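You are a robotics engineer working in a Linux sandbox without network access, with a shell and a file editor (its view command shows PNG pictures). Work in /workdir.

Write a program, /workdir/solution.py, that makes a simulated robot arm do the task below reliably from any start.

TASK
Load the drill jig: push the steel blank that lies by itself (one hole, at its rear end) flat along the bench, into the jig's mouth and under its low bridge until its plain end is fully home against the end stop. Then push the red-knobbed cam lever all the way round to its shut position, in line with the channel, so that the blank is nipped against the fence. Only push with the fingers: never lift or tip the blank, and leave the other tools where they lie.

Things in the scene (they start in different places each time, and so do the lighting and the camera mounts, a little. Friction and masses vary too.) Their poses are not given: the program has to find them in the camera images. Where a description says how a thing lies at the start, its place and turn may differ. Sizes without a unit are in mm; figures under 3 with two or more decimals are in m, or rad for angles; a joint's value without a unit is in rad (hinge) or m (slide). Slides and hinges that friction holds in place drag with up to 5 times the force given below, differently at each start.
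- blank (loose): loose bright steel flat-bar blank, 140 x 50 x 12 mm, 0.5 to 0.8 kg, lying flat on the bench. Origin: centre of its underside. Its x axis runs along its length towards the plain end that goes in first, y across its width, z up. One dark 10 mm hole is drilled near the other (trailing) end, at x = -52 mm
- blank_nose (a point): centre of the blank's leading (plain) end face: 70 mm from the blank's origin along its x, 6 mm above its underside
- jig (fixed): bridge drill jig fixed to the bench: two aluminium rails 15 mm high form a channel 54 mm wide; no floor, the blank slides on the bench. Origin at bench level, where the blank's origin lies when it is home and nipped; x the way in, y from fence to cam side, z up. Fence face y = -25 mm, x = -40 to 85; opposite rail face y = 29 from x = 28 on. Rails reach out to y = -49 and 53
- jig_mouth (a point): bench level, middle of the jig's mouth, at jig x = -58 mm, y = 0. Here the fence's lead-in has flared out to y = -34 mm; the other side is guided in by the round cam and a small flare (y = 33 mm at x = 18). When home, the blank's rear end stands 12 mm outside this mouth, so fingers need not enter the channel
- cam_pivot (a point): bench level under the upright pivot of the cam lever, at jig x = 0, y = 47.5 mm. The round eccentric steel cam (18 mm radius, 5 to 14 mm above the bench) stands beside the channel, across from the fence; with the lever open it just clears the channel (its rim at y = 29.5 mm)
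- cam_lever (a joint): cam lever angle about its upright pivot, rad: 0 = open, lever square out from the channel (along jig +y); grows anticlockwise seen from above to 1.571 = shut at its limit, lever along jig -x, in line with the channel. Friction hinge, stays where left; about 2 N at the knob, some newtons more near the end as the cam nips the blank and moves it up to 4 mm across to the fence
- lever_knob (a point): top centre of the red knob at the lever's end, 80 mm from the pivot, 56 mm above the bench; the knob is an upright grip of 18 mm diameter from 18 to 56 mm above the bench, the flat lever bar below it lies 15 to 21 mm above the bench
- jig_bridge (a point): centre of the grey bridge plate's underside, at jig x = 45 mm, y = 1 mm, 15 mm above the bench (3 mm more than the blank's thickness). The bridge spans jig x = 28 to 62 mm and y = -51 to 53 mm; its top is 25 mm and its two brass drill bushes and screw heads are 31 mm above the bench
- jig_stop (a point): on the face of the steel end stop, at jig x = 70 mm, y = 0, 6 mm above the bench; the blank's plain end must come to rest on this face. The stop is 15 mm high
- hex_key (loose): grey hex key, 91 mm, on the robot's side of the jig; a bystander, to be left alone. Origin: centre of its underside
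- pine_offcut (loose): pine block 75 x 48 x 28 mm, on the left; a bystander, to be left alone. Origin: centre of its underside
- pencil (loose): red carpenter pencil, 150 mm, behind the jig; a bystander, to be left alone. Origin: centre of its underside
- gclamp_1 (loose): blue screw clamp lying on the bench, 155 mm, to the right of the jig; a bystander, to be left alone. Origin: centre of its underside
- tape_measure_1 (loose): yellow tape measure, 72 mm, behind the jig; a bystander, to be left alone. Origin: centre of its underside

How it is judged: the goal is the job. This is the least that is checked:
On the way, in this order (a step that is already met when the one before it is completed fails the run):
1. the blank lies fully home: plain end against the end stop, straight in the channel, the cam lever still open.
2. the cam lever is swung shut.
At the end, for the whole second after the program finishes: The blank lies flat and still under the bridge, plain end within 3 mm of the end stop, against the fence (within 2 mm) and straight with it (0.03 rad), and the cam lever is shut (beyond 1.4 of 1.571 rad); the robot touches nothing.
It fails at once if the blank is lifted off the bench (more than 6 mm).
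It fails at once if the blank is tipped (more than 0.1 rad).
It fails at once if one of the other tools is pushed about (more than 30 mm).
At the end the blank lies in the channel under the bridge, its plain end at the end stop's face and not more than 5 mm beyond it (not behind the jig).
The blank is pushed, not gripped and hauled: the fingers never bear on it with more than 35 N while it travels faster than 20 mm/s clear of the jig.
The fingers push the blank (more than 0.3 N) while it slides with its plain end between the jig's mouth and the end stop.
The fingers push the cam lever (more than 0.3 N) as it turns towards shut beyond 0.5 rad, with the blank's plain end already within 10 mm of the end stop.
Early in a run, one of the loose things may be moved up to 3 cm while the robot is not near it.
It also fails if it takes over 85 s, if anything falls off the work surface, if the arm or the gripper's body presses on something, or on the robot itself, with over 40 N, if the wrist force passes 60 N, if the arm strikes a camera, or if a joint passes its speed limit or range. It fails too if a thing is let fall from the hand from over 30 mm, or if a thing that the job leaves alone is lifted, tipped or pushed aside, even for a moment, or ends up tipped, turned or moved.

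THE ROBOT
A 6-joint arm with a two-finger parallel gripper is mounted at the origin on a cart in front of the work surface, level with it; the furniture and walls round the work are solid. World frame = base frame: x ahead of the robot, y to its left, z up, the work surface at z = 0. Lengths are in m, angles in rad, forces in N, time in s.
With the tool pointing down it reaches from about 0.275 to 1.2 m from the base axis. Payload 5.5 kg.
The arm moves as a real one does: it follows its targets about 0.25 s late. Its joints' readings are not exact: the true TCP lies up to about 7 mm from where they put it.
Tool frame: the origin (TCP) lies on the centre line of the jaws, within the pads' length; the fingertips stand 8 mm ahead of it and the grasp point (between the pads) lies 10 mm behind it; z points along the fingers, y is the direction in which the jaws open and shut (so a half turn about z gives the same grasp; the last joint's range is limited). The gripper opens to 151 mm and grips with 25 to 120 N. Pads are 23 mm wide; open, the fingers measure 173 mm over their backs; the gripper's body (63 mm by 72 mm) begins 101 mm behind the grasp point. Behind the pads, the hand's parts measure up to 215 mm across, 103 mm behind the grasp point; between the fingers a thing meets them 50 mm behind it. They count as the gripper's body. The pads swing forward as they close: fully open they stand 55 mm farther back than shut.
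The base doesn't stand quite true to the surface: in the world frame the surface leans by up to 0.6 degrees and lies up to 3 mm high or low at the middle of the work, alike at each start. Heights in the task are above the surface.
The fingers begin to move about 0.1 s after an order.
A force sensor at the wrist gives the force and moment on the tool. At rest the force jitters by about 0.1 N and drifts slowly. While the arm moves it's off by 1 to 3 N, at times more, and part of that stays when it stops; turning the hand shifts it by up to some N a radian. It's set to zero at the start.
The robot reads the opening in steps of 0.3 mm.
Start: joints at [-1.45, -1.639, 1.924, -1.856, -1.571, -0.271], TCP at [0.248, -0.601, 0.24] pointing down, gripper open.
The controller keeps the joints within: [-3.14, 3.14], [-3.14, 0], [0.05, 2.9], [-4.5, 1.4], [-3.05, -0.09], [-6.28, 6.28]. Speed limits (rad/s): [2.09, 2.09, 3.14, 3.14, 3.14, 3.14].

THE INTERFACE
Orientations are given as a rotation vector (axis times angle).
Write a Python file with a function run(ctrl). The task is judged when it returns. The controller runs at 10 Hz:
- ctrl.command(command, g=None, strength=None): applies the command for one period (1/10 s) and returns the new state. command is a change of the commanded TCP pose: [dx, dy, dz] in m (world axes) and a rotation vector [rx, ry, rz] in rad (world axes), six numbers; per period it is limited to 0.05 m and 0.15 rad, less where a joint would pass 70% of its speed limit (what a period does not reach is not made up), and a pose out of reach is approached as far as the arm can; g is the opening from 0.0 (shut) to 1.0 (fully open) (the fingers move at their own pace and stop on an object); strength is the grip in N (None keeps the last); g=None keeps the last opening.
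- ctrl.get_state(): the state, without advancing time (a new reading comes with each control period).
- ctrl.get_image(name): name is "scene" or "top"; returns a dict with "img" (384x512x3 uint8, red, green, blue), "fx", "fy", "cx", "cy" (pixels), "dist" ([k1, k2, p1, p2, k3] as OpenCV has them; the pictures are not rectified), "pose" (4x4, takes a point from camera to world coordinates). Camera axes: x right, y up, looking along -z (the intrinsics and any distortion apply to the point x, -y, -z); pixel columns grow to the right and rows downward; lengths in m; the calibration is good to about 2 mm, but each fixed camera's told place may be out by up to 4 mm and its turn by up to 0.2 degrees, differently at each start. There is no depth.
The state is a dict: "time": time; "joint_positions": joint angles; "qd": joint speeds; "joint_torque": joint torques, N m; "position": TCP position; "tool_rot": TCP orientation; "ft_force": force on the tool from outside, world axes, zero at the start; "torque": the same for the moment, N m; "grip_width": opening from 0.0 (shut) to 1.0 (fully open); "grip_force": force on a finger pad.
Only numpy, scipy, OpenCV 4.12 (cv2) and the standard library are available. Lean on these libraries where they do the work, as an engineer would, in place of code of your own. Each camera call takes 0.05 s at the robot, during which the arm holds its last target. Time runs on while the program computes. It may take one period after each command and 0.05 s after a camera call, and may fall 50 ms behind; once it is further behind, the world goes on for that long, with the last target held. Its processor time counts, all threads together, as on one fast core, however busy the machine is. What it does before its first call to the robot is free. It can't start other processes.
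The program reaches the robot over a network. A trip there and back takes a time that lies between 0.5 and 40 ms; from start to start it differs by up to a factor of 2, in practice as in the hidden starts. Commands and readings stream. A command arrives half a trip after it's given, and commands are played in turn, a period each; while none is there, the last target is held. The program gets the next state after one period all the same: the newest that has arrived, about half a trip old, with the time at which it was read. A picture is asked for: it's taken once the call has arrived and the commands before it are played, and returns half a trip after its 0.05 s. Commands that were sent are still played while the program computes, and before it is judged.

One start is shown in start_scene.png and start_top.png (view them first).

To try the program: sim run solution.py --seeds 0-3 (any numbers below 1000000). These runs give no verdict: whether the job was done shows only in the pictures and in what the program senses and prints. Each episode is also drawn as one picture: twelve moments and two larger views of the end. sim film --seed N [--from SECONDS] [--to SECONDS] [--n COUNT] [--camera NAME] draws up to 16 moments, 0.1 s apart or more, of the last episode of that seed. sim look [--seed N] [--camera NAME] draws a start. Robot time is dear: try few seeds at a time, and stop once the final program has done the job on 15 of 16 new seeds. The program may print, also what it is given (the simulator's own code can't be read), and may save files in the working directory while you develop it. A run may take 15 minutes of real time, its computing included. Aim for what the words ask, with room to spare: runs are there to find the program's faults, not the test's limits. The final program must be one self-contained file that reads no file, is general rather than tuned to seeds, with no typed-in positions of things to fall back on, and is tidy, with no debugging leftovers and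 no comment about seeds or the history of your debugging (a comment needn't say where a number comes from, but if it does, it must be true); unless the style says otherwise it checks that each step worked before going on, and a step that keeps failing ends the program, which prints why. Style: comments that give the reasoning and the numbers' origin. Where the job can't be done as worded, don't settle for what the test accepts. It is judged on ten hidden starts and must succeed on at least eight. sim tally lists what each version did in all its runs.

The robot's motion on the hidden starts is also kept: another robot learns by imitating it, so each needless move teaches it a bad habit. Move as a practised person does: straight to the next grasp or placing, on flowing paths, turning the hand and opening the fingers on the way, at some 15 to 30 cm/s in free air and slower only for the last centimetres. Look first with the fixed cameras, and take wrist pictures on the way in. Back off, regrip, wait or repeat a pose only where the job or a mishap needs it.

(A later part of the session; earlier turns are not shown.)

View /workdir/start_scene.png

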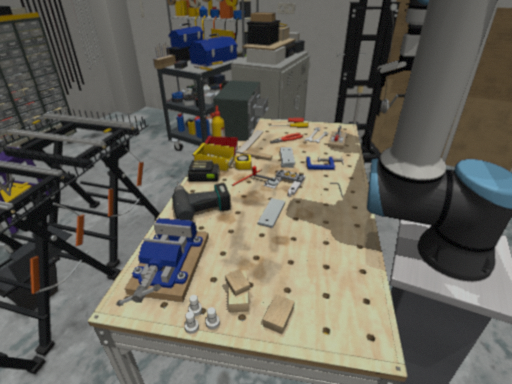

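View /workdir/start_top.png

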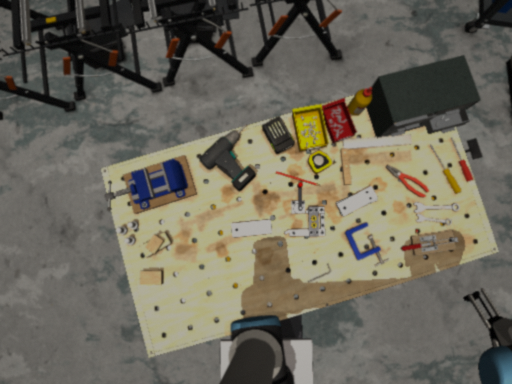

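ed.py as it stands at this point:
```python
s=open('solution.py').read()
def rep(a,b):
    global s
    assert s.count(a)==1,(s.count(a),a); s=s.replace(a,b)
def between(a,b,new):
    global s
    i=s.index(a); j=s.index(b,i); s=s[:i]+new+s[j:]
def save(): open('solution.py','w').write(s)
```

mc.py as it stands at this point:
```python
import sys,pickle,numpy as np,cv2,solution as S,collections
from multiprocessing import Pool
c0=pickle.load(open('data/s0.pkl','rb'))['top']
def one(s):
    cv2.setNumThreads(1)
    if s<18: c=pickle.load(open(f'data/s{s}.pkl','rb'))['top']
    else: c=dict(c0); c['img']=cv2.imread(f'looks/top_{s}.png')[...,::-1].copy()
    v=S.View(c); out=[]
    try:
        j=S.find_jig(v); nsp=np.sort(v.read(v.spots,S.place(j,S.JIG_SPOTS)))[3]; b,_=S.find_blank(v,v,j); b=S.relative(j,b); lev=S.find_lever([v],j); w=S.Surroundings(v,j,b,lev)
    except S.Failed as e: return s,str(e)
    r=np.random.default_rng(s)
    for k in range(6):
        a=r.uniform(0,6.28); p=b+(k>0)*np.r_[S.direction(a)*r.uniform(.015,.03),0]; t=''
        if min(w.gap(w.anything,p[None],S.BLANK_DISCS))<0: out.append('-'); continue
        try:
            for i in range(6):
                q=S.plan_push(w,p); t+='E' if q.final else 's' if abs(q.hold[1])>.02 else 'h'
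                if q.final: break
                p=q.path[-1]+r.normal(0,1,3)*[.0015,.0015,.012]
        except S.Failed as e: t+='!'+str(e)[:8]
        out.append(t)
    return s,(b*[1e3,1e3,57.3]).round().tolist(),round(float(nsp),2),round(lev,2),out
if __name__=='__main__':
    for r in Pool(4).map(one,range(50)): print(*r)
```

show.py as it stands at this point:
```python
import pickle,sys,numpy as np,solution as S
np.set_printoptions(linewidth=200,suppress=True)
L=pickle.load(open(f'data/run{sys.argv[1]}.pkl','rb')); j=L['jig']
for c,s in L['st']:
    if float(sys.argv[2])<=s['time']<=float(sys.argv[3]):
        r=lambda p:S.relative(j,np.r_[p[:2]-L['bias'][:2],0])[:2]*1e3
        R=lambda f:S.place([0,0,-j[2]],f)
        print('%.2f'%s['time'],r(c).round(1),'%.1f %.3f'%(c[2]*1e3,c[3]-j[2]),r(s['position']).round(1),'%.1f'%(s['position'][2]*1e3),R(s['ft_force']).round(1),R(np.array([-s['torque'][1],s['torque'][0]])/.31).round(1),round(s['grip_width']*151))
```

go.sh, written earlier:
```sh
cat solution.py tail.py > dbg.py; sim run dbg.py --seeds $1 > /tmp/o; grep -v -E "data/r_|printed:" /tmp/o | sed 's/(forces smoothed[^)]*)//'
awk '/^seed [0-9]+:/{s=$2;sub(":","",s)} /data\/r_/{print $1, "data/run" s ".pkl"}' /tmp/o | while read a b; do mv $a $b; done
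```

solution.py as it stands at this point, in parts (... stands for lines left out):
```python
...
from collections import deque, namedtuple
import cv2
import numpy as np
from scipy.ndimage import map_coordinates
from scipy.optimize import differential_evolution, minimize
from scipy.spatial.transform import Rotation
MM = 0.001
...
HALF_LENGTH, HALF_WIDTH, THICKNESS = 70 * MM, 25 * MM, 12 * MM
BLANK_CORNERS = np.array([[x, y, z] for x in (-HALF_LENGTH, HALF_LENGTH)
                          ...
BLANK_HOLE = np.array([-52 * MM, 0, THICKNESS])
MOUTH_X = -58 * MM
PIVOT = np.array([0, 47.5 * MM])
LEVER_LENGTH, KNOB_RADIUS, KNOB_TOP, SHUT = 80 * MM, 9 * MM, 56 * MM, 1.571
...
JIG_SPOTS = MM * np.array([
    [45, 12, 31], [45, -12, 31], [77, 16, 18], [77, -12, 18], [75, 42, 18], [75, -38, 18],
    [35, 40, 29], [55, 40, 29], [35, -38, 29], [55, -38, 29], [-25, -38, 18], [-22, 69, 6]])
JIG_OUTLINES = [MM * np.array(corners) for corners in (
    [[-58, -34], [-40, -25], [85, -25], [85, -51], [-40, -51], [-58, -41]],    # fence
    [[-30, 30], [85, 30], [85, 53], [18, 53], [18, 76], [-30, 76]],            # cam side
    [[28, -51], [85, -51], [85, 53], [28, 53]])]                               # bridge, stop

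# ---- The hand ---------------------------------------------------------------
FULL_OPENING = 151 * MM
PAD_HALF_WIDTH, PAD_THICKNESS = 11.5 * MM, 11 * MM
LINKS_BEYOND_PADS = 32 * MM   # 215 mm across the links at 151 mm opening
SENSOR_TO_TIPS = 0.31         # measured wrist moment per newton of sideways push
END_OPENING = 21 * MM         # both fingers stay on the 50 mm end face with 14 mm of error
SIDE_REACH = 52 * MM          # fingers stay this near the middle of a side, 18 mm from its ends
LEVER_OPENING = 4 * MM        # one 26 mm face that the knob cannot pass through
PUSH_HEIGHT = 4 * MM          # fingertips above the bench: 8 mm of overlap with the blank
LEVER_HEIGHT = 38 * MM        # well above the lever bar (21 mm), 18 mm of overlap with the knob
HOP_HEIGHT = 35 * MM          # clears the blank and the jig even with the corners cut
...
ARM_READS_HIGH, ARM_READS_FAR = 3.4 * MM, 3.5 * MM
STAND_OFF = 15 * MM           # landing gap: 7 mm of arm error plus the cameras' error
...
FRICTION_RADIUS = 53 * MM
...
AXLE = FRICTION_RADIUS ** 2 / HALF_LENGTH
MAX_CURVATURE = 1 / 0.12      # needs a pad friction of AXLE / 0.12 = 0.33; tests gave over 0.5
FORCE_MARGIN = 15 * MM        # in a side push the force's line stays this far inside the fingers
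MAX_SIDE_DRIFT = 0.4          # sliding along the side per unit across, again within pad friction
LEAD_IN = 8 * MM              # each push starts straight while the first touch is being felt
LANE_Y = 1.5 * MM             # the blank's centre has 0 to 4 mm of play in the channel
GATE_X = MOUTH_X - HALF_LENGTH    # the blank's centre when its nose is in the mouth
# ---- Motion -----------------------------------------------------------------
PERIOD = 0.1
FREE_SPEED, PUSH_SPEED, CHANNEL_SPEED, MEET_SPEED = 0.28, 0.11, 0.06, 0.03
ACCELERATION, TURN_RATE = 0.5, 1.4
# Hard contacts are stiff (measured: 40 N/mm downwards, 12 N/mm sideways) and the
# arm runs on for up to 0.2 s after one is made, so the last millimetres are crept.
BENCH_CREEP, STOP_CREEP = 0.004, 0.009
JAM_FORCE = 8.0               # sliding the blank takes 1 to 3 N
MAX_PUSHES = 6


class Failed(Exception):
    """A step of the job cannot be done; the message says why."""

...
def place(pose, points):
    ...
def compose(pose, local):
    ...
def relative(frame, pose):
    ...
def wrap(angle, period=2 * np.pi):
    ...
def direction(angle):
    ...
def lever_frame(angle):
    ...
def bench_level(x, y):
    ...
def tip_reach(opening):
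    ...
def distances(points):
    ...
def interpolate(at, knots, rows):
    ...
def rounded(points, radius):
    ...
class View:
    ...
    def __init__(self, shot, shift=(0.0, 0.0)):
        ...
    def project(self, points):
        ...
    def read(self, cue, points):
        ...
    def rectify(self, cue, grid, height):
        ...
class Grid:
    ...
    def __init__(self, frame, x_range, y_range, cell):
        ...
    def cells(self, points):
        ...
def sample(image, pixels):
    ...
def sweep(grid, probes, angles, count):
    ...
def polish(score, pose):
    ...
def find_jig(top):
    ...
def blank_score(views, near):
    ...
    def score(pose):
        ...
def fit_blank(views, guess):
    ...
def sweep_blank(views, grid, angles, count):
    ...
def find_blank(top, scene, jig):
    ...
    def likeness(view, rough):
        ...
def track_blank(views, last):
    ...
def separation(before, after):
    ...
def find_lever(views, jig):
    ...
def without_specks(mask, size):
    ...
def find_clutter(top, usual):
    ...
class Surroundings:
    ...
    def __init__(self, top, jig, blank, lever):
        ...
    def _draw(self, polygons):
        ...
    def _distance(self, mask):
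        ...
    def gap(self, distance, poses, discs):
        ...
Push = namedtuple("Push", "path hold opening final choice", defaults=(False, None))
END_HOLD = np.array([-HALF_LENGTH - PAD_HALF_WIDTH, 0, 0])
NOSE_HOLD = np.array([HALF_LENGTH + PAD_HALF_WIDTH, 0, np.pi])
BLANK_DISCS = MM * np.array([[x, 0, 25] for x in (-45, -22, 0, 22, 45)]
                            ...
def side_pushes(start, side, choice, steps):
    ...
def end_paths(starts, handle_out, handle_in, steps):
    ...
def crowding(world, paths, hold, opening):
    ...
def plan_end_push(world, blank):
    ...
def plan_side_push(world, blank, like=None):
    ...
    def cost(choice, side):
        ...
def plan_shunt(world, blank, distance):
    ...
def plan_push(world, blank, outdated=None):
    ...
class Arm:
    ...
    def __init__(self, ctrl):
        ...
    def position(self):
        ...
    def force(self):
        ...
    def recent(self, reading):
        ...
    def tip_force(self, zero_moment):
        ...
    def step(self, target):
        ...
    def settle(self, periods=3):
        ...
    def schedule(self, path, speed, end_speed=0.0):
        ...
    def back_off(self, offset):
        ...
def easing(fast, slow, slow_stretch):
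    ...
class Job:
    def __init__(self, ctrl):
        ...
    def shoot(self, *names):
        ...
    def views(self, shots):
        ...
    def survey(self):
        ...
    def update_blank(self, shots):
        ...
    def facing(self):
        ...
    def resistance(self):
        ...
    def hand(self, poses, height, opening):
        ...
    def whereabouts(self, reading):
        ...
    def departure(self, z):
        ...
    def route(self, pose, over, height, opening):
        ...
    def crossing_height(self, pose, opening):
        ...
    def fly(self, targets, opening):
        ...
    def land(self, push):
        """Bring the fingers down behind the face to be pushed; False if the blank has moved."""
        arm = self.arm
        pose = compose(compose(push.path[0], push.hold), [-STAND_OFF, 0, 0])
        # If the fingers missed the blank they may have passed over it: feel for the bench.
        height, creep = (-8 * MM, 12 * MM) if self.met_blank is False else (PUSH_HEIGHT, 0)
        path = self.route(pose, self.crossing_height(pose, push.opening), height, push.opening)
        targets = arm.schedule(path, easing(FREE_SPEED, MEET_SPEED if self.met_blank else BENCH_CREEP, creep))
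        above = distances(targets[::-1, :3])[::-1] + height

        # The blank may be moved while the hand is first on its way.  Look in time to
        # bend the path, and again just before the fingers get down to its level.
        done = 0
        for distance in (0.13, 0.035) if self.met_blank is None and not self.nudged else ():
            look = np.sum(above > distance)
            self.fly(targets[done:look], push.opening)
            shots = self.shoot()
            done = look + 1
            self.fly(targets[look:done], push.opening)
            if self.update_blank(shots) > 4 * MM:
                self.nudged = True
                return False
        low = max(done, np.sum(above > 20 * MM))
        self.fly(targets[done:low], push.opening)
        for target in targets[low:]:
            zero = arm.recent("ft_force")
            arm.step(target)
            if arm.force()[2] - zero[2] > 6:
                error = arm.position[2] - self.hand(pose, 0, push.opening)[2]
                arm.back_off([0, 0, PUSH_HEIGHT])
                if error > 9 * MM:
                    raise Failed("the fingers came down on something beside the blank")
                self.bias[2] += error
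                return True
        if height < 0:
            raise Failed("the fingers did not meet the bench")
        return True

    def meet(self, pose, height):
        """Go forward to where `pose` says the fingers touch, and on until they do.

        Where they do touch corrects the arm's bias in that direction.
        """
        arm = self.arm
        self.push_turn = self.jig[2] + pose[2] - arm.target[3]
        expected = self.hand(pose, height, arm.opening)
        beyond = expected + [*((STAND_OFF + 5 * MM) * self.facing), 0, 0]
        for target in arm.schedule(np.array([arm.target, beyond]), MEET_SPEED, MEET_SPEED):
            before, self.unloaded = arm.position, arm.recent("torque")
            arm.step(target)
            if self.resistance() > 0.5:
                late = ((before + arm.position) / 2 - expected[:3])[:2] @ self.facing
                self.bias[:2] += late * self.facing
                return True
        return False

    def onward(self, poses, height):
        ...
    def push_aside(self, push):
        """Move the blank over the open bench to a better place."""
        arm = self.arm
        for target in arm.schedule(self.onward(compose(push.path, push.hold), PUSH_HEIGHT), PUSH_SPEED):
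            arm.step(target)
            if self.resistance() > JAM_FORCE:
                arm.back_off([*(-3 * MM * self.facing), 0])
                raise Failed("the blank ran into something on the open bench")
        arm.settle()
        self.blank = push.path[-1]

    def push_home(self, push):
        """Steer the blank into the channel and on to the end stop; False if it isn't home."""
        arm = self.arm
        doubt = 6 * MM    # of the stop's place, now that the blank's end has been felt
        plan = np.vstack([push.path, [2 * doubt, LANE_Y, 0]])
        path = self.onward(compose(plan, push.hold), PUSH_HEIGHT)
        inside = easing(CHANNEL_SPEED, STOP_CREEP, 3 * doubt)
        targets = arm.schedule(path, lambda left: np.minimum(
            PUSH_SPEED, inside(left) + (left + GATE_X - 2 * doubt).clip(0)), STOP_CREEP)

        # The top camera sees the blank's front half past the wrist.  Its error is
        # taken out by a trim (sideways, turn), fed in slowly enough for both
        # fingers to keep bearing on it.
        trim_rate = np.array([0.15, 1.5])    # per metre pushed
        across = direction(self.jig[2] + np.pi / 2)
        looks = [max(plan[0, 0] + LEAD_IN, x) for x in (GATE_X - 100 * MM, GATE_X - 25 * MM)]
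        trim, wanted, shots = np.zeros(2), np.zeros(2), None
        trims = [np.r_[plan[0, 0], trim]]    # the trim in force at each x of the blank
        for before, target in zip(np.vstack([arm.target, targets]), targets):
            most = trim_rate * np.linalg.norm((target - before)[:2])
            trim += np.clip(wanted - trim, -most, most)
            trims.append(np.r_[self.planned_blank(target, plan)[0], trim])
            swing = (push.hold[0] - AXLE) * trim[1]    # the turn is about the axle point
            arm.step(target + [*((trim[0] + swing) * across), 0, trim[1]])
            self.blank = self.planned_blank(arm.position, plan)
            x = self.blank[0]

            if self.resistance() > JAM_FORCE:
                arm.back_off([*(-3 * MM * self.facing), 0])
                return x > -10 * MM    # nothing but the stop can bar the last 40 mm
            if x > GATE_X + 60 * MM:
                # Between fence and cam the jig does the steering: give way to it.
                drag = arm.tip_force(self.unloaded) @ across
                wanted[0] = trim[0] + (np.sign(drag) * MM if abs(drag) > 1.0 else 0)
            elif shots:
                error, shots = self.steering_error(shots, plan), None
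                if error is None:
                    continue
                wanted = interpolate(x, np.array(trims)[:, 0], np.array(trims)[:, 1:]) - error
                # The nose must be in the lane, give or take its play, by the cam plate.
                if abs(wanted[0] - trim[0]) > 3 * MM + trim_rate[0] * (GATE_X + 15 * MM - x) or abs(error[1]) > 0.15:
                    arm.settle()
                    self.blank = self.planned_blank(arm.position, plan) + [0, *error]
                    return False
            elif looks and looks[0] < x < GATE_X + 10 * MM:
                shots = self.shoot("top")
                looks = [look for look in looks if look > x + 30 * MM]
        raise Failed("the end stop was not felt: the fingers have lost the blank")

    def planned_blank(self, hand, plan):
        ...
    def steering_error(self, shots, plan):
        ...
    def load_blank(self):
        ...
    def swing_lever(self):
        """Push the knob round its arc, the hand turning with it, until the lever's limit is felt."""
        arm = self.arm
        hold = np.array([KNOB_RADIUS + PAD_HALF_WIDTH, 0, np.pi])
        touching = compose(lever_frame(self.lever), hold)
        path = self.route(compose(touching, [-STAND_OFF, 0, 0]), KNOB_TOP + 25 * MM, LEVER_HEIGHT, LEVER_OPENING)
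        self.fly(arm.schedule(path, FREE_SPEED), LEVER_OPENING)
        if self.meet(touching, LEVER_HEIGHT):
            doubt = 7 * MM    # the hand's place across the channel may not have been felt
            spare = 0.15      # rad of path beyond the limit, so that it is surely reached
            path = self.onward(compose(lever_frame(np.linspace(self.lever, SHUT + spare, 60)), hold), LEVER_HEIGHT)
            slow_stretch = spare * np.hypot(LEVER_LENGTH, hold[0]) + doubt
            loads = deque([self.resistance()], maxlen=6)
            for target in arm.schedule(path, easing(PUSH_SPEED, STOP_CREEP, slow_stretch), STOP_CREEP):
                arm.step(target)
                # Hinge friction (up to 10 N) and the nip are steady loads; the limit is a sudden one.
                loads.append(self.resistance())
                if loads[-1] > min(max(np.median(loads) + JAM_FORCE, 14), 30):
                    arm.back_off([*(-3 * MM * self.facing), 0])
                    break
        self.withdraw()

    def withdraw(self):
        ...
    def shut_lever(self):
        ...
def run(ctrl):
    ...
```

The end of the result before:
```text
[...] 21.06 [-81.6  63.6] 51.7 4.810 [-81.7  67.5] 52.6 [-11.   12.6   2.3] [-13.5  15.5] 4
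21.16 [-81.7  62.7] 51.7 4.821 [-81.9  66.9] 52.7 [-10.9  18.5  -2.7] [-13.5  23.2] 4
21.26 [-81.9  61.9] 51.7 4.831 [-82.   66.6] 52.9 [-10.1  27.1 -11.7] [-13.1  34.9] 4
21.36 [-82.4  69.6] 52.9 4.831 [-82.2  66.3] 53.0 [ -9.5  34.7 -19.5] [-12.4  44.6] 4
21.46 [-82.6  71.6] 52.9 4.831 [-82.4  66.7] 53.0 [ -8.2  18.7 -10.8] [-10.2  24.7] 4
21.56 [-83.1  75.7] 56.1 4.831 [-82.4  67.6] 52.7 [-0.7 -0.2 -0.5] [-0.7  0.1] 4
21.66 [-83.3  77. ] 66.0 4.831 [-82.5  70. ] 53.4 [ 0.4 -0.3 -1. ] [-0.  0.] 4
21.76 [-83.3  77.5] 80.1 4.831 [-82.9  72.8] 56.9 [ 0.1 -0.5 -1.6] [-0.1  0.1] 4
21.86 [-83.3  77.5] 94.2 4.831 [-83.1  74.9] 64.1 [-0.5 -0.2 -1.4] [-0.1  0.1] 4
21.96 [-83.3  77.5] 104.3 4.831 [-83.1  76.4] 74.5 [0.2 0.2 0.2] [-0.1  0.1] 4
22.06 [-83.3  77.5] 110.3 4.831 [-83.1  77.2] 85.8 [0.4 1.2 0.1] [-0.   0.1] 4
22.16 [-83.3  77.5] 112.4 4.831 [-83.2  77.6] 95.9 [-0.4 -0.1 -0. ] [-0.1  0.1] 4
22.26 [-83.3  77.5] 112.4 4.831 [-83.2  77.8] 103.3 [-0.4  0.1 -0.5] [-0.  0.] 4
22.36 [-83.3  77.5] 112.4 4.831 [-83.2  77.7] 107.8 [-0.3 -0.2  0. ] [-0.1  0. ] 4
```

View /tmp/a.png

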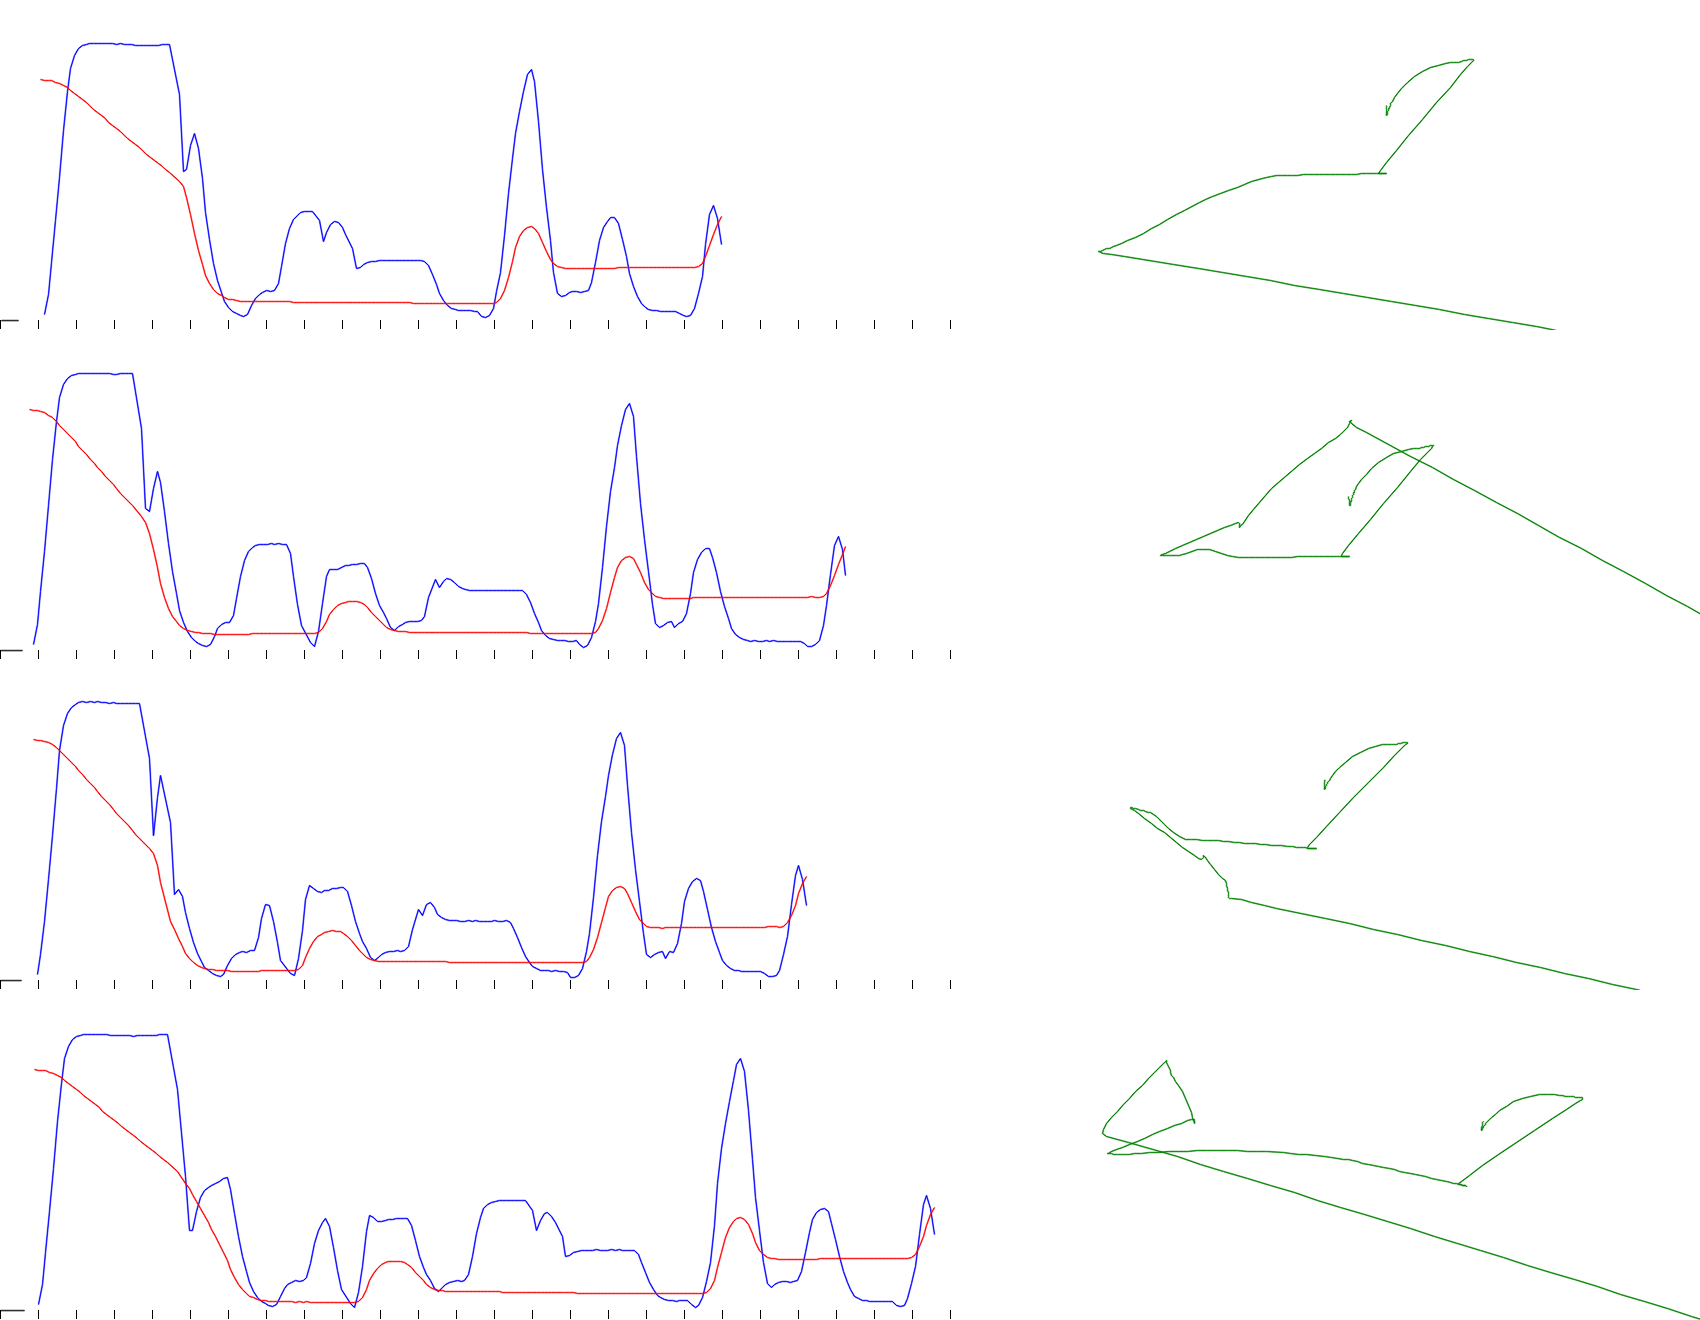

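```bash
cd /workdir; python3 - <<'E'
from ed import *
rep("SENSOR_TO_TIPS = 0.31 ","SENSOR_TO_TIPS = 0.38 ")
rep("JAM_FORCE = 8.0 ","JAM_FORCE = 7.0 ")
rep("self.resistance() > 0.5:","self.resistance() > 0.4:    # well under the blank's sliding force")
rep("if abs(drag) > 1.0","if abs(drag) > 0.8")
rep("(0.13, 0.035)","(0.25, 0.035)")
between("                # Hinge friction (up to","                    arm.back_off",'''                # Hinge, nip and the pad's drag are steady loads, of up to about 15 N in
                # all; the limit is a sudden one, and is due once the hand is creeping.
                loads.append(self.resistance())
                creeping = arm.speed < 2 * STOP_CREEP
                if loads[-1] > 25 or creeping and loads[-1] > np.median(loads) + 5:
''')
rep("deque([self.resistance()], maxlen=6)","deque(maxlen=6)")
save()
E
for s in 6 28 10 48; do bash go.sh $s; done
for s in $(seq 50 109); do p=$(sim look --seed $s --camera top | awk '{print $2}'); mv $p looks/top_$s.png; done
sed -i 's/range(50))/range(int(sys.argv[1]),int(sys.argv[2])))/' mc.py;  OMP_NUM_THREADS=1 python3 mc.py 50 110
```

```text
seed 6: ran (28.01 s, 1.64 s of it while the program computed)
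  peaks : {'wrist_N': 32.79, 'joint_speed': 0.42}
      0.0 survey   None ([-254.9, 42.2, -7.9], 'lev 0.23', [3.4, 0.2]) F0
      4.7 update_b 0.02404379403140545 ([-253.5, 66.2, -7.9], [1.3, 24.0, -0.0], 1.59) F3
      4.7 land     False ('final', 21, [0.487, 0.084, 0.157], 'zb 0.0') F0
      7.0 land     True ('aside', 73, [0.604, 0.156, 0.011], 'zb 0.0') F3
      7.9 meet     True [-1.9  0.4  0. ] F1
      8.9 push_asi None [-259.8    7.8   -3.1] F1
      8.9 update_b 0.0008898261159239858 ([-259.2, 8.4, -3.4], [0.6, 0.6, -0.3], 1.3) F0
     11.1 land     True ('final', 21, [0.506, 0.271, 0.025], 'zb 0.0') F3
     11.9 meet     True [-1.8  1.   0. ] F1
     12.7 steering  ([-0.5, 0.0], [-202.7, 4.6, -2.3], 0.87) F2
     13.5 steering  ([-0.3, 0.0], [-137.6, 1.7, -0.3], 0.74) F2
     17.1 push_hom True [0.4 1.5 0. ] F15
     19.5 meet     True [-1.7  0.3  0. ] F11
          stop at [-80.8  65.5]
     23.7 swing_le None  F34
    The blank is home and the lever is shut (seen at 1.59 rad).
          FINAL hole -51.9 0.4 lever 1.565
seed 6 drawn, picture: /workdir/pics/film_38_6.png
1 run
seed 28: ran (26.03 s, 0.72 s of it while the program computed)
  peaks : {'wrist_N': 31.01, 'joint_speed': 0.46}
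      0.0 survey   None ([-326.2, -206.7, 65.6], 'lev 0.20', [-2.8, 0.8]) F0
      3.9 update_b 5.551115123125783e-17 ([-326.2, -206.7, 65.6], [-0.0, 0.0, 0.0], 1.82) F3
      5.0 update_b 0.022581740564519424 ([-334.9, -227.6, 65.8], [-8.7, -20.8, 0.3], 1.72) F3
      5.0 land     False ('final', 21, [0.34, 0.306, 0.067], 'zb 0.0') F0
      6.4 land     True ('final', 21, [0.321, 0.322, 0.019], 'zb 0.0') F2
      7.4 meet     True [ 3.4 -2.7  0. ] F2
     10.0 steering  ([-1.0, 0.0], [-214.8, -33.0, 23.9], 0.9) F2
     11.0 steering  ([-0.4, 0.0], [-136.2, 0.1, 1.8], 0.76) F3
     15.0 push_hom True [3.7 1.5 0. ] F17
     17.3 meet     True [ 3.3 -6.8  0. ] F9
          stop at [-81.3  64.5]
     21.7 swing_le None  F32
    The blank is home and the lever is shut (seen at 1.57 rad).
          FINAL hole -52.0 -0.2 lever 1.585
seed 28 drawn, picture: /workdir/pics/film_39_28.png
1 run
seed 10: ran (23.44 s, 0.54 s of it while the program computed)
  peaks : {'wrist_N': 26.31, 'joint_speed': 0.37}
      0.0 survey   None ([-281.3, -82.0, 24.3], 'lev 0.13', [-1.6, -0.1]) F0
      3.6 update_b 6.421786918399672e-05 ([-281.3, -82.1, 24.3], [0.0, -0.1, -0.0], 2.0) F3
      4.7 update_b 0.02102801374724092 ([-262.6, -72.4, 24.8], [18.7, 9.7, 0.5], 1.83) F3
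      4.7 land     False ('final', 21, [0.429, 0.238, 0.067], 'zb 0.0') F0
      6.1 land     True ('final', 21, [0.434, 0.22, 0.019], 'zb 0.0') F2
      7.0 meet     True [ 0.4 -1.6  0. ] F1
      7.9 steering  ([0.8, -0.7], [-207.4, -45.9, 31.7], 1.03) F3
      8.9 steering  ([-1.2, 1.7], [-137.6, -1.2, 3.4], 0.88) F3
     12.8 push_hom True [2.9 1.5 0. ] F18
     15.2 meet     True [ 0.4 -2.6  0. ] F8
          stop at [-80.1  65.8]
     19.4 swing_le None  F27
    The blank is home and the lever is shut (seen at 1.59 rad).
          FINAL hole -50.7 -1.1 lever 1.595
seed 10 drawn, picture: /workdir/pics/film_40_10.png
1 run
seed 48: ran (28.07 s, 1.38 s of it while the program computed)
  peaks : {'wrist_N': 32.94, 'joint_speed': 0.51}
      0.0 survey   None ([-112.7, 173.0, -22.2], 'lev 0.28', [2.6, -0.2]) F0
      4.0 update_b 0.01578421415147417 ([-98.1, 167.0, -22.4], [14.6, -6.0, -0.2], 1.9) F4
      4.0 land     False ('aside', 81, [0.561, -0.099, 0.152], 'zb 0.0') F0
      6.0 land     True ('aside', 41, [0.652, 0.033, 0.017], 'zb 5.5') F11
      7.0 meet     True [-2.7  0.8  5.5] F2
      9.3 push_asi None [-220.3    3.3   -1.1] F3
      9.3 update_b 0.0017953970228349262 ([-218.8, 2.3, -0.9], [1.5, -0.9, 0.2], 0.72) F0
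     11.5 land     True ('final', 21, [0.42, 0.263, 0.031], 'zb 5.5') F2
     12.2 meet     True [-3.   4.6  5.5] F4
     12.7 steering  ([0.4, 0.0], [-192.4, 1.6, -0.4], 1.01) F2
     13.3 steering  ([0.3, 0.0], [-139.1, 1.3, 0.2], 1.0) F3
     17.2 push_hom True [3.  1.5 0. ] F15
     19.5 meet     True [-1.6  1.1  5.5] F8
          stop at [-81.1  65.2]
     23.6 swing_le None  F34
    The blank is home and the lever is shut (seen at 1.59 rad).
          FINAL hole -52.0 0.0 lever 1.570
seed 48 drawn, picture: /workdir/pics/film_41_48.png
1 run
50 [-304.0, 29.0, -17.0] 0.24 0.13 ['sE', 'sE', 'sE', 'sE', 'sE', 'sE']
51 [-288.0, -13.0, 15.0] 0.17 0.16 ['E', 'E', 'E', 'E', 'E', 'E']
52 [-327.0, -2.0, 4.0] 0.17 0.1 ['E', 'E', 'E', 'E', 'E', 'E']
53 [-373.0, -117.0, 11.0] 0.2 0.34 ['E', 'sE', 'E', 'E', 'E', 'E']
54 [-310.0, 4.0, -4.0] 0.12 0.31 ['E', 'E', 'E', 'sE', 'sE', 'sE']
55 [-392.0, -91.0, 30.0] 0.16 0.01 ['sE', 'sE', 'sE', 'E', 'ss!there is', 'sss!there is']
56 [-388.0, 61.0, 35.0] 0.14 0.11 ['sE', 'sE', 'sE', 'sE', 'sE', 'sE']
57 [-383.0, -0.0, 15.0] 0.21 0.11 ['E', 'E', 'E', 'E', 'E', 'E']
58 [-234.0, 39.0, -24.0] 0.13 0.14 ['!another ', '!another ', '!another ', '!another ', '!another ', '!another ']
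59 [-245.0, -63.0, 51.0] 0.19 0.01 ['hsE', 'ssE', 'hsE', 'hsE', 'sE', 'sE']
60 [-293.0, 150.0, -28.0] 0.18 0.04 ['sE', 'E', 'sE', 'E', 'E', 'sE']
61 [-239.0, 162.0, -11.0] 0.17 0.08 ['sE', 'sE', 'sE', 'sE', 'sE', 'sE']
62 [-384.0, -75.0, 31.0] 0.25 0.29 ['E', 'ss!there is', 'hE', '-', 'ss!there is', '!there is']
63 [-184.0, 101.0, -23.0] 0.18 0.12 ['sE', 'sE', 'sE', 'sE', 'sE', 'sE']
64 [-161.0, -10.0, 13.0] 0.18 0.07 ['hE', 'ssE', 'ssE', 'ssE', 'hsE', 'sE']
65 [-261.0, 91.0, -2.0] 0.2 0.02 ['sE', 'sE', 'sE', 'sE', 'sE', 'sE']
66 [-396.0, -24.0, -16.0] 0.16 0.15 ['E', 'E', 'E', 'E', 'E', 'E']
67 [-312.0, 44.0, -33.0] 0.17 0.31 ['E', 'E', 'E', 'E', 'E', 'E']
68 [-125.0, -91.0, -25.0] 0.17 0.18 ['hsE', 'hsE', 'hsE', 'hsE', 'hsE', 'hsE']
69 [-267.0, 20.0, -13.0] 0.17 -0.0 ['E', 'sE', 'E', 'E', 'sE', 'sE']
70 [-209.0, 126.0, -39.0] 0.18 0.26 ['sE', 'sE', 'sE', 'sE', 'sE', 'sE']
71 [-351.0, -18.0, 7.0] 0.11 0.19 ['E', 'E', 'E', 'E', 'E', 'E']
72 [-241.0, 65.0, -11.0] 0.16 0.27 ['sE', 'sE', 'sE', 'sE', 'sE', 'sE']
73 [-387.0, 102.0, -33.0] 0.17 0.29 ['E', 'sE', 'E', 'E', 'E', 'E']
74 [-313.0, 92.0, 1.0] 0.21 0.34 ['sE', 'sE', 'E', 'sE', 'sE', 'sE']
75 [-305.0, 6.0, 16.0] 0.22 0.3 ['E', 'sE', 'E', 'sE', 'sE', 'sE']
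76 [-252.0, -22.0, 28.0] 0.22 0.08 ['sE', 'sE', 'sE', 'sE', 'sE', 'sE']
77 [-197.0, 60.0, -12.0] 0.19 0.09 ['sE', 'sE', 'sE', 'sE', 'sE', 'sE']
78 [-238.0, 148.0, -21.0] 0.16 0.22 ['sE', 'sE', 'sE', 'sE', 'sE', 'sE']
79 [-266.0, 56.0, 22.0] 0.17 0.21 ['sE', 'sE', 'sE', 'sE', 'sE', 'sE']
80 [-337.0, 31.0, 25.0] 0.22 0.19 ['sE', 'sE', 'sE', 'sE', 'sE', 'sE']
81 [-272.0, 139.0, -18.0] 0.16 0.09 ['sE', 'sE', 'sE', 'sE', 'sE', 'sE']
82 [-236.0, 138.0, -22.0] 0.23 0.32 ['sE', 'sE', 'sE', 'sE', 'sE', 'sE']
83 [-167.0, -94.0, 6.0] 0.17 0.27 ['sE', 'sE', 'sE', 'sE', 'sE', 'sE']
84 [-360.0, 44.0, 1.0] 0.23 0.09 ['E', 'E', 'sE', 'E', 'sE', 'sE']
85 [-303.0, -15.0, 35.0] 0.14 0.04 ['sE', 'sE', 'sE', 'sE', 'sE', 'E']
86 [-284.0, 5.0, -12.0] 0.13 0.11 ['E', 'E', 'E', 'E', 'E', 'E']
87 [-134.0, -84.0, -28.0] 0.24 0.24 ['hsE', 'hsE', 'sE', 'hsE', 'hsE', 'hsE']
88 [-188.0, 142.0, -20.0] 0.23 0.08 ['sE', 'sE', 'sE', 'sE', 'sE', 'sE']
89 [-303.0, 0.0, 22.0] 0.21 0.1 ['sE', 'E', 'E', 'sE', 'sE', 'sE']
90 [-189.0, -3.0, 8.0] 0.17 0.15 ['sE', 'hsE', 'sE', 'sE', 'sE', 'sE']
91 [-249.0, 53.0, 21.0] 0.21 0.12 ['sE', 'sE', 'sE', 'sE', 'sE', 'sE']
92 [-245.0, 65.0, -8.0] 0.18 0.2 ['sE', 'sE', 'sE', 'sE', 'sE', 'sE']
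93 [-163.0, -93.0, -3.0] 0.18 0.26 ['sE', 'sE', 'sE', 'sE', 'sE', 'sE']
94 [-363.0, 77.0, 37.0] 0.2 0.08 ['!another ', '!another ', '!another ', '!another ', '!another ', '!another ']
95 [-339.0, 38.0, 19.0] 0.2 0.27 ['sE', 'sE', 'sE', 'E', 'sE', 'sE']
96 [-151.0, 136.0, 25.0] 0.22 0.3 ['sE', 'sE', 'hsE', 'sE', 'hsE', 'hsE']
97 [-164.0, 59.0, -41.0] 0.18 0.15 ['sE', 'sE', 'sE', 'sE', 'sE', 'sE']
98 [-325.0, 121.0, -8.0] 0.14 0.06 ['sE', 'sE', 'sE', 'sE', 'sE', 'sE']
99 [-206.0, 149.0, -23.0] 0.22 0.16 ['sE', 'sE', 'sE', 'sE', 'sE', 'sE']
100 [-289.0, 50.0, 18.0] 0.15 0.24 ['!another ', '!another ', '!another ', '!another ', '!another ', '!another ']
101 [-258.0, -72.0, 11.0] 0.22 0.3 ['sE', 'sE', 'sE', 'sE', 'sE', 'sE']
102 [-179.0, -73.0, 13.0] 0.19 0.35 ['sE', 'sE', 'sE', 'sE', 'sE', 'sE']
103 [-195.0, 66.0, -31.0] 0.19 0.24 ['sE', 'sE', 'sE', 'sE', 'sE', 'sE']
104 [-310.0, -30.0, 23.0] 0.19 0.24 ['E', 'E', 'sE', 'E', 'sE', 'sE']
105 [-257.0, -37.0, 11.0] 0.21 0.21 ['E', 'E', 'E', 'sE', 'sE', 'E']
106 [-283.0, 24.0, 9.0] 0.27 0.33 ['sE', 'sE', 'sE', 'sE', 'sE', 'sE']
107 [-276.0, 1.0, 5.0] 0.21 0.06 ['E', 'E', 'E', 'E', 'sE', 'E']
108 [-291.0, 37.0, 31.0] 0.21 0.16 ['sE', 'sE', 'sE', 'sE', 'sE', 'sE']
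109 [-381.0, -66.0, 24.0] 0.18 0.21 ['E', 'E', 'sE', 'E', 'sE', 'E']
```

```bash
cd /workdir; python3 show.py 48 4.5 7.4; cat > vw.py <<'E'
import pickle,numpy as np,cv2,solution as S,sys
c0=pickle.load(open('data/s0.pkl','rb'))['top']; ims=[]
for s in map(int,sys.argv[1:]):
    c=pickle.load(open(f'data/s{s}.pkl','rb'))['top'] if s<18 else dict(c0,img=cv2.imread(f'looks/top_{s}.png')[...,::-1].copy())
    v=S.View(c); j=S.find_jig(v); b=S.relative(j,S.find_blank(v,v,j)[0]); w=S.Surroundings(v,j,b,S.find_lever([v],j)); g=w.grid
    im=v.rectify(c['img'],g,.012)[...,::-1].copy(); im[w.clutter==0]=(0,255,0); im[w.tall==0]=(255,0,255)
    for q in (b,[S.GATE_X,0,0]): cv2.polylines(im,[np.rint(g.cells(S.place(q,S.BLANK_CORNERS[[0,2,6,4],:2]))).astype(np.int32)],True,(255,0,0))
    print(s,b,w.gap(w.clutter,np.array([[S.GATE_X,.0015,0]]),S.BLANK_DISCS))
    ims.append(cv2.resize(im[::-1][90:340,70:390],None,fx=2,fy=2))
cv2.imwrite('/tmp/a.png',np.vstack([np.hstack(ims[:3]),np.hstack(ims[3:])]))
E
python3 vw.py 58 94 100 55 62 64; sim film --seed 48 --from 4.9 --to 6.4 --n 4 --camera scene
```

View /tmp/a.png

```text
4.51 [-61.  211.2] 82.2 1.173 [-20.6 178.4] 121.2 [-0.7 -2.3  1.1] [-0.2  0.2] 41
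4.61 [-64.5 214.3] 63.5 1.179 [-36.4 192.1] 108.0 [-3.2  0.4 -0. ] [-0.4  0.5] 41
4.71 [-64.7 214.5] 48.6 1.180 [-48.6 202.3] 92.0 [-1.4  0.5  0.8] [-0.5  0.5] 41
4.81 [-64.7 214.5] 38.2 1.180 [-56.3 208.5] 75.4 [ 1.   1.1 -0.1] [-0.4  0.4] 41
4.91 [-64.7 214.5] 31.1 1.180 [-60.6 211.7] 60.3 [ 0.4  0.4 -0.6] [-0.2  0.2] 41
5.01 [-64.7 214.5] 26.2 1.180 [-62.7 213.2] 48.0 [-0.1 -0.3 -0.9] [-0.2  0.2] 41
5.11 [-64.7 214.5] 22.9 1.180 [-63.8 213.9] 38.7 [-0.4  0.4 -0.6] [-0.1  0.1] 41
5.21 [-64.7 214.5] 20.7 1.180 [-64.3 214.2] 31.8 [-0.1 -0.1 -0. ] [-0.1  0.1] 41
5.31 [-64.7 214.5] 19.1 1.180 [-64.5 214.3] 26.9 [ 0.3 -0.4  0.1] [-0.1  0.1] 41
5.41 [-64.7 214.5] 18.1 1.180 [-64.6 214.4] 23.5 [ 0.1 -0.4 -0.5] [-0.1  0.1] 41
5.51 [-64.7 214.5] 17.4 1.180 [-64.7 214.4] 21.1 [ 0.4 -0.4 -0.2] [-0.   0.1] 41
5.61 [-64.7 214.5] 16.9 1.180 [-64.7 214.4] 19.5 [-0.3 -0.1 -0.1] [-0.   0.1] 41
5.71 [-64.7 214.5] 16.5 1.180 [-64.7 214.4] 18.3 [-0.3 -0.3 -0.1] [-0.   0.1] 41
5.81 [-64.7 214.5] 16.2 1.180 [-64.7 214.5] 17.5 [-0.3 -0.2  1.5] [-0.2 -0.1] 41
5.91 [-64.7 214.5] 16.0 1.180 [-64.7 214.8] 17.3 [-1.2 -2.8  9.3] [-1.9 -2.4] 41
6.01 [-64.7 214.8] 21.3 1.180 [-64.6 215.1] 17.3 [-1.1 -2.3 10.7] [-2.2 -1.6] 41
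6.11 [-65.4 213.1] 21.3 1.180 [-64.7 214.7] 17.7 [-0.7  0.2 -0. ] [-0. -0.] 41
6.21 [-66.4 210.5] 21.3 1.180 [-64.9 214.3] 19.1 [0.  0.4 0.3] [-0.   0.1] 41
6.31 [-67.5 207.9] 21.3 1.180 [-65.3 213.2] 20.2 [-0.3 -0.2  0. ] [-0.   0.2] 41
6.41 [-68.6 205.3] 21.3 1.180 [-66.  211.4] 20.8 [-0.3  0.1 -0.1] [-0.   0.1] 41
6.51 [-69.6 202.8] 21.3 1.180 [-67.  209.2] 21.1 [ 0.2 -0.2 -0.3] [-0.   0.1] 41
6.61 [-70.7 200.2] 21.3 1.180 [-68.  206.8] 21.2 [-0.3  0.3 -0. ] [-0.   0.1] 41
6.71 [-71.7 197.6] 21.3 1.180 [-69.  204.3] 21.2 [ 0.1  0.  -0.2] [-0.1  0.1] 41
6.81 [-72.8 195. ] 21.3 1.180 [-70.  201.8] 21.3 [ 0.2  0.  -0.4] [-0.1  0.1] 41
6.91 [-73.9 192.4] 21.3 1.180 [-71.1 199.2] 21.3 [ 0.  -0.  -0.5] [-0.  0.] 41
7.01 [-74.9 189.9] 21.3 1.180 [-72.1 196.8] 21.4 [ 0.6  0.5 -1.3] [0.6 1.5] 41
7.11 [-78.7 186.3] 21.3 1.178 [-73.1 194.2] 21.4 [0.5 1.4 0.2] [0.8 1.7] 41
7.21 [-85.5 179.2] 21.3 1.177 [-74.8 191.4] 21.4 [ 1.2  1.9 -0.8] [1.4 1.8] 41
7.31 [-93.1 171.4] 21.3 1.178 [-78.1 187.5] 21.4 [ 1.3  2.  -0.7] [1.6 1.7] 41
58 [-0.23364101  0.0385841  -0.41408089] [-0.025]
94 [-0.36317766  0.0774263   0.64280654] [-0.023]
100 [-0.28894633  0.05002715  0.30629427] [-0.0042124]
55 [-0.39175572 -0.09132746  0.53214831] [0.1325318]
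62 [-0.38374224 -0.07503314  0.53858597] [0.13972559]
64 [-0.16051489 -0.00983042  0.21891677] [0.10723878]
picture: /workdir/pics/part_4_48.png
```

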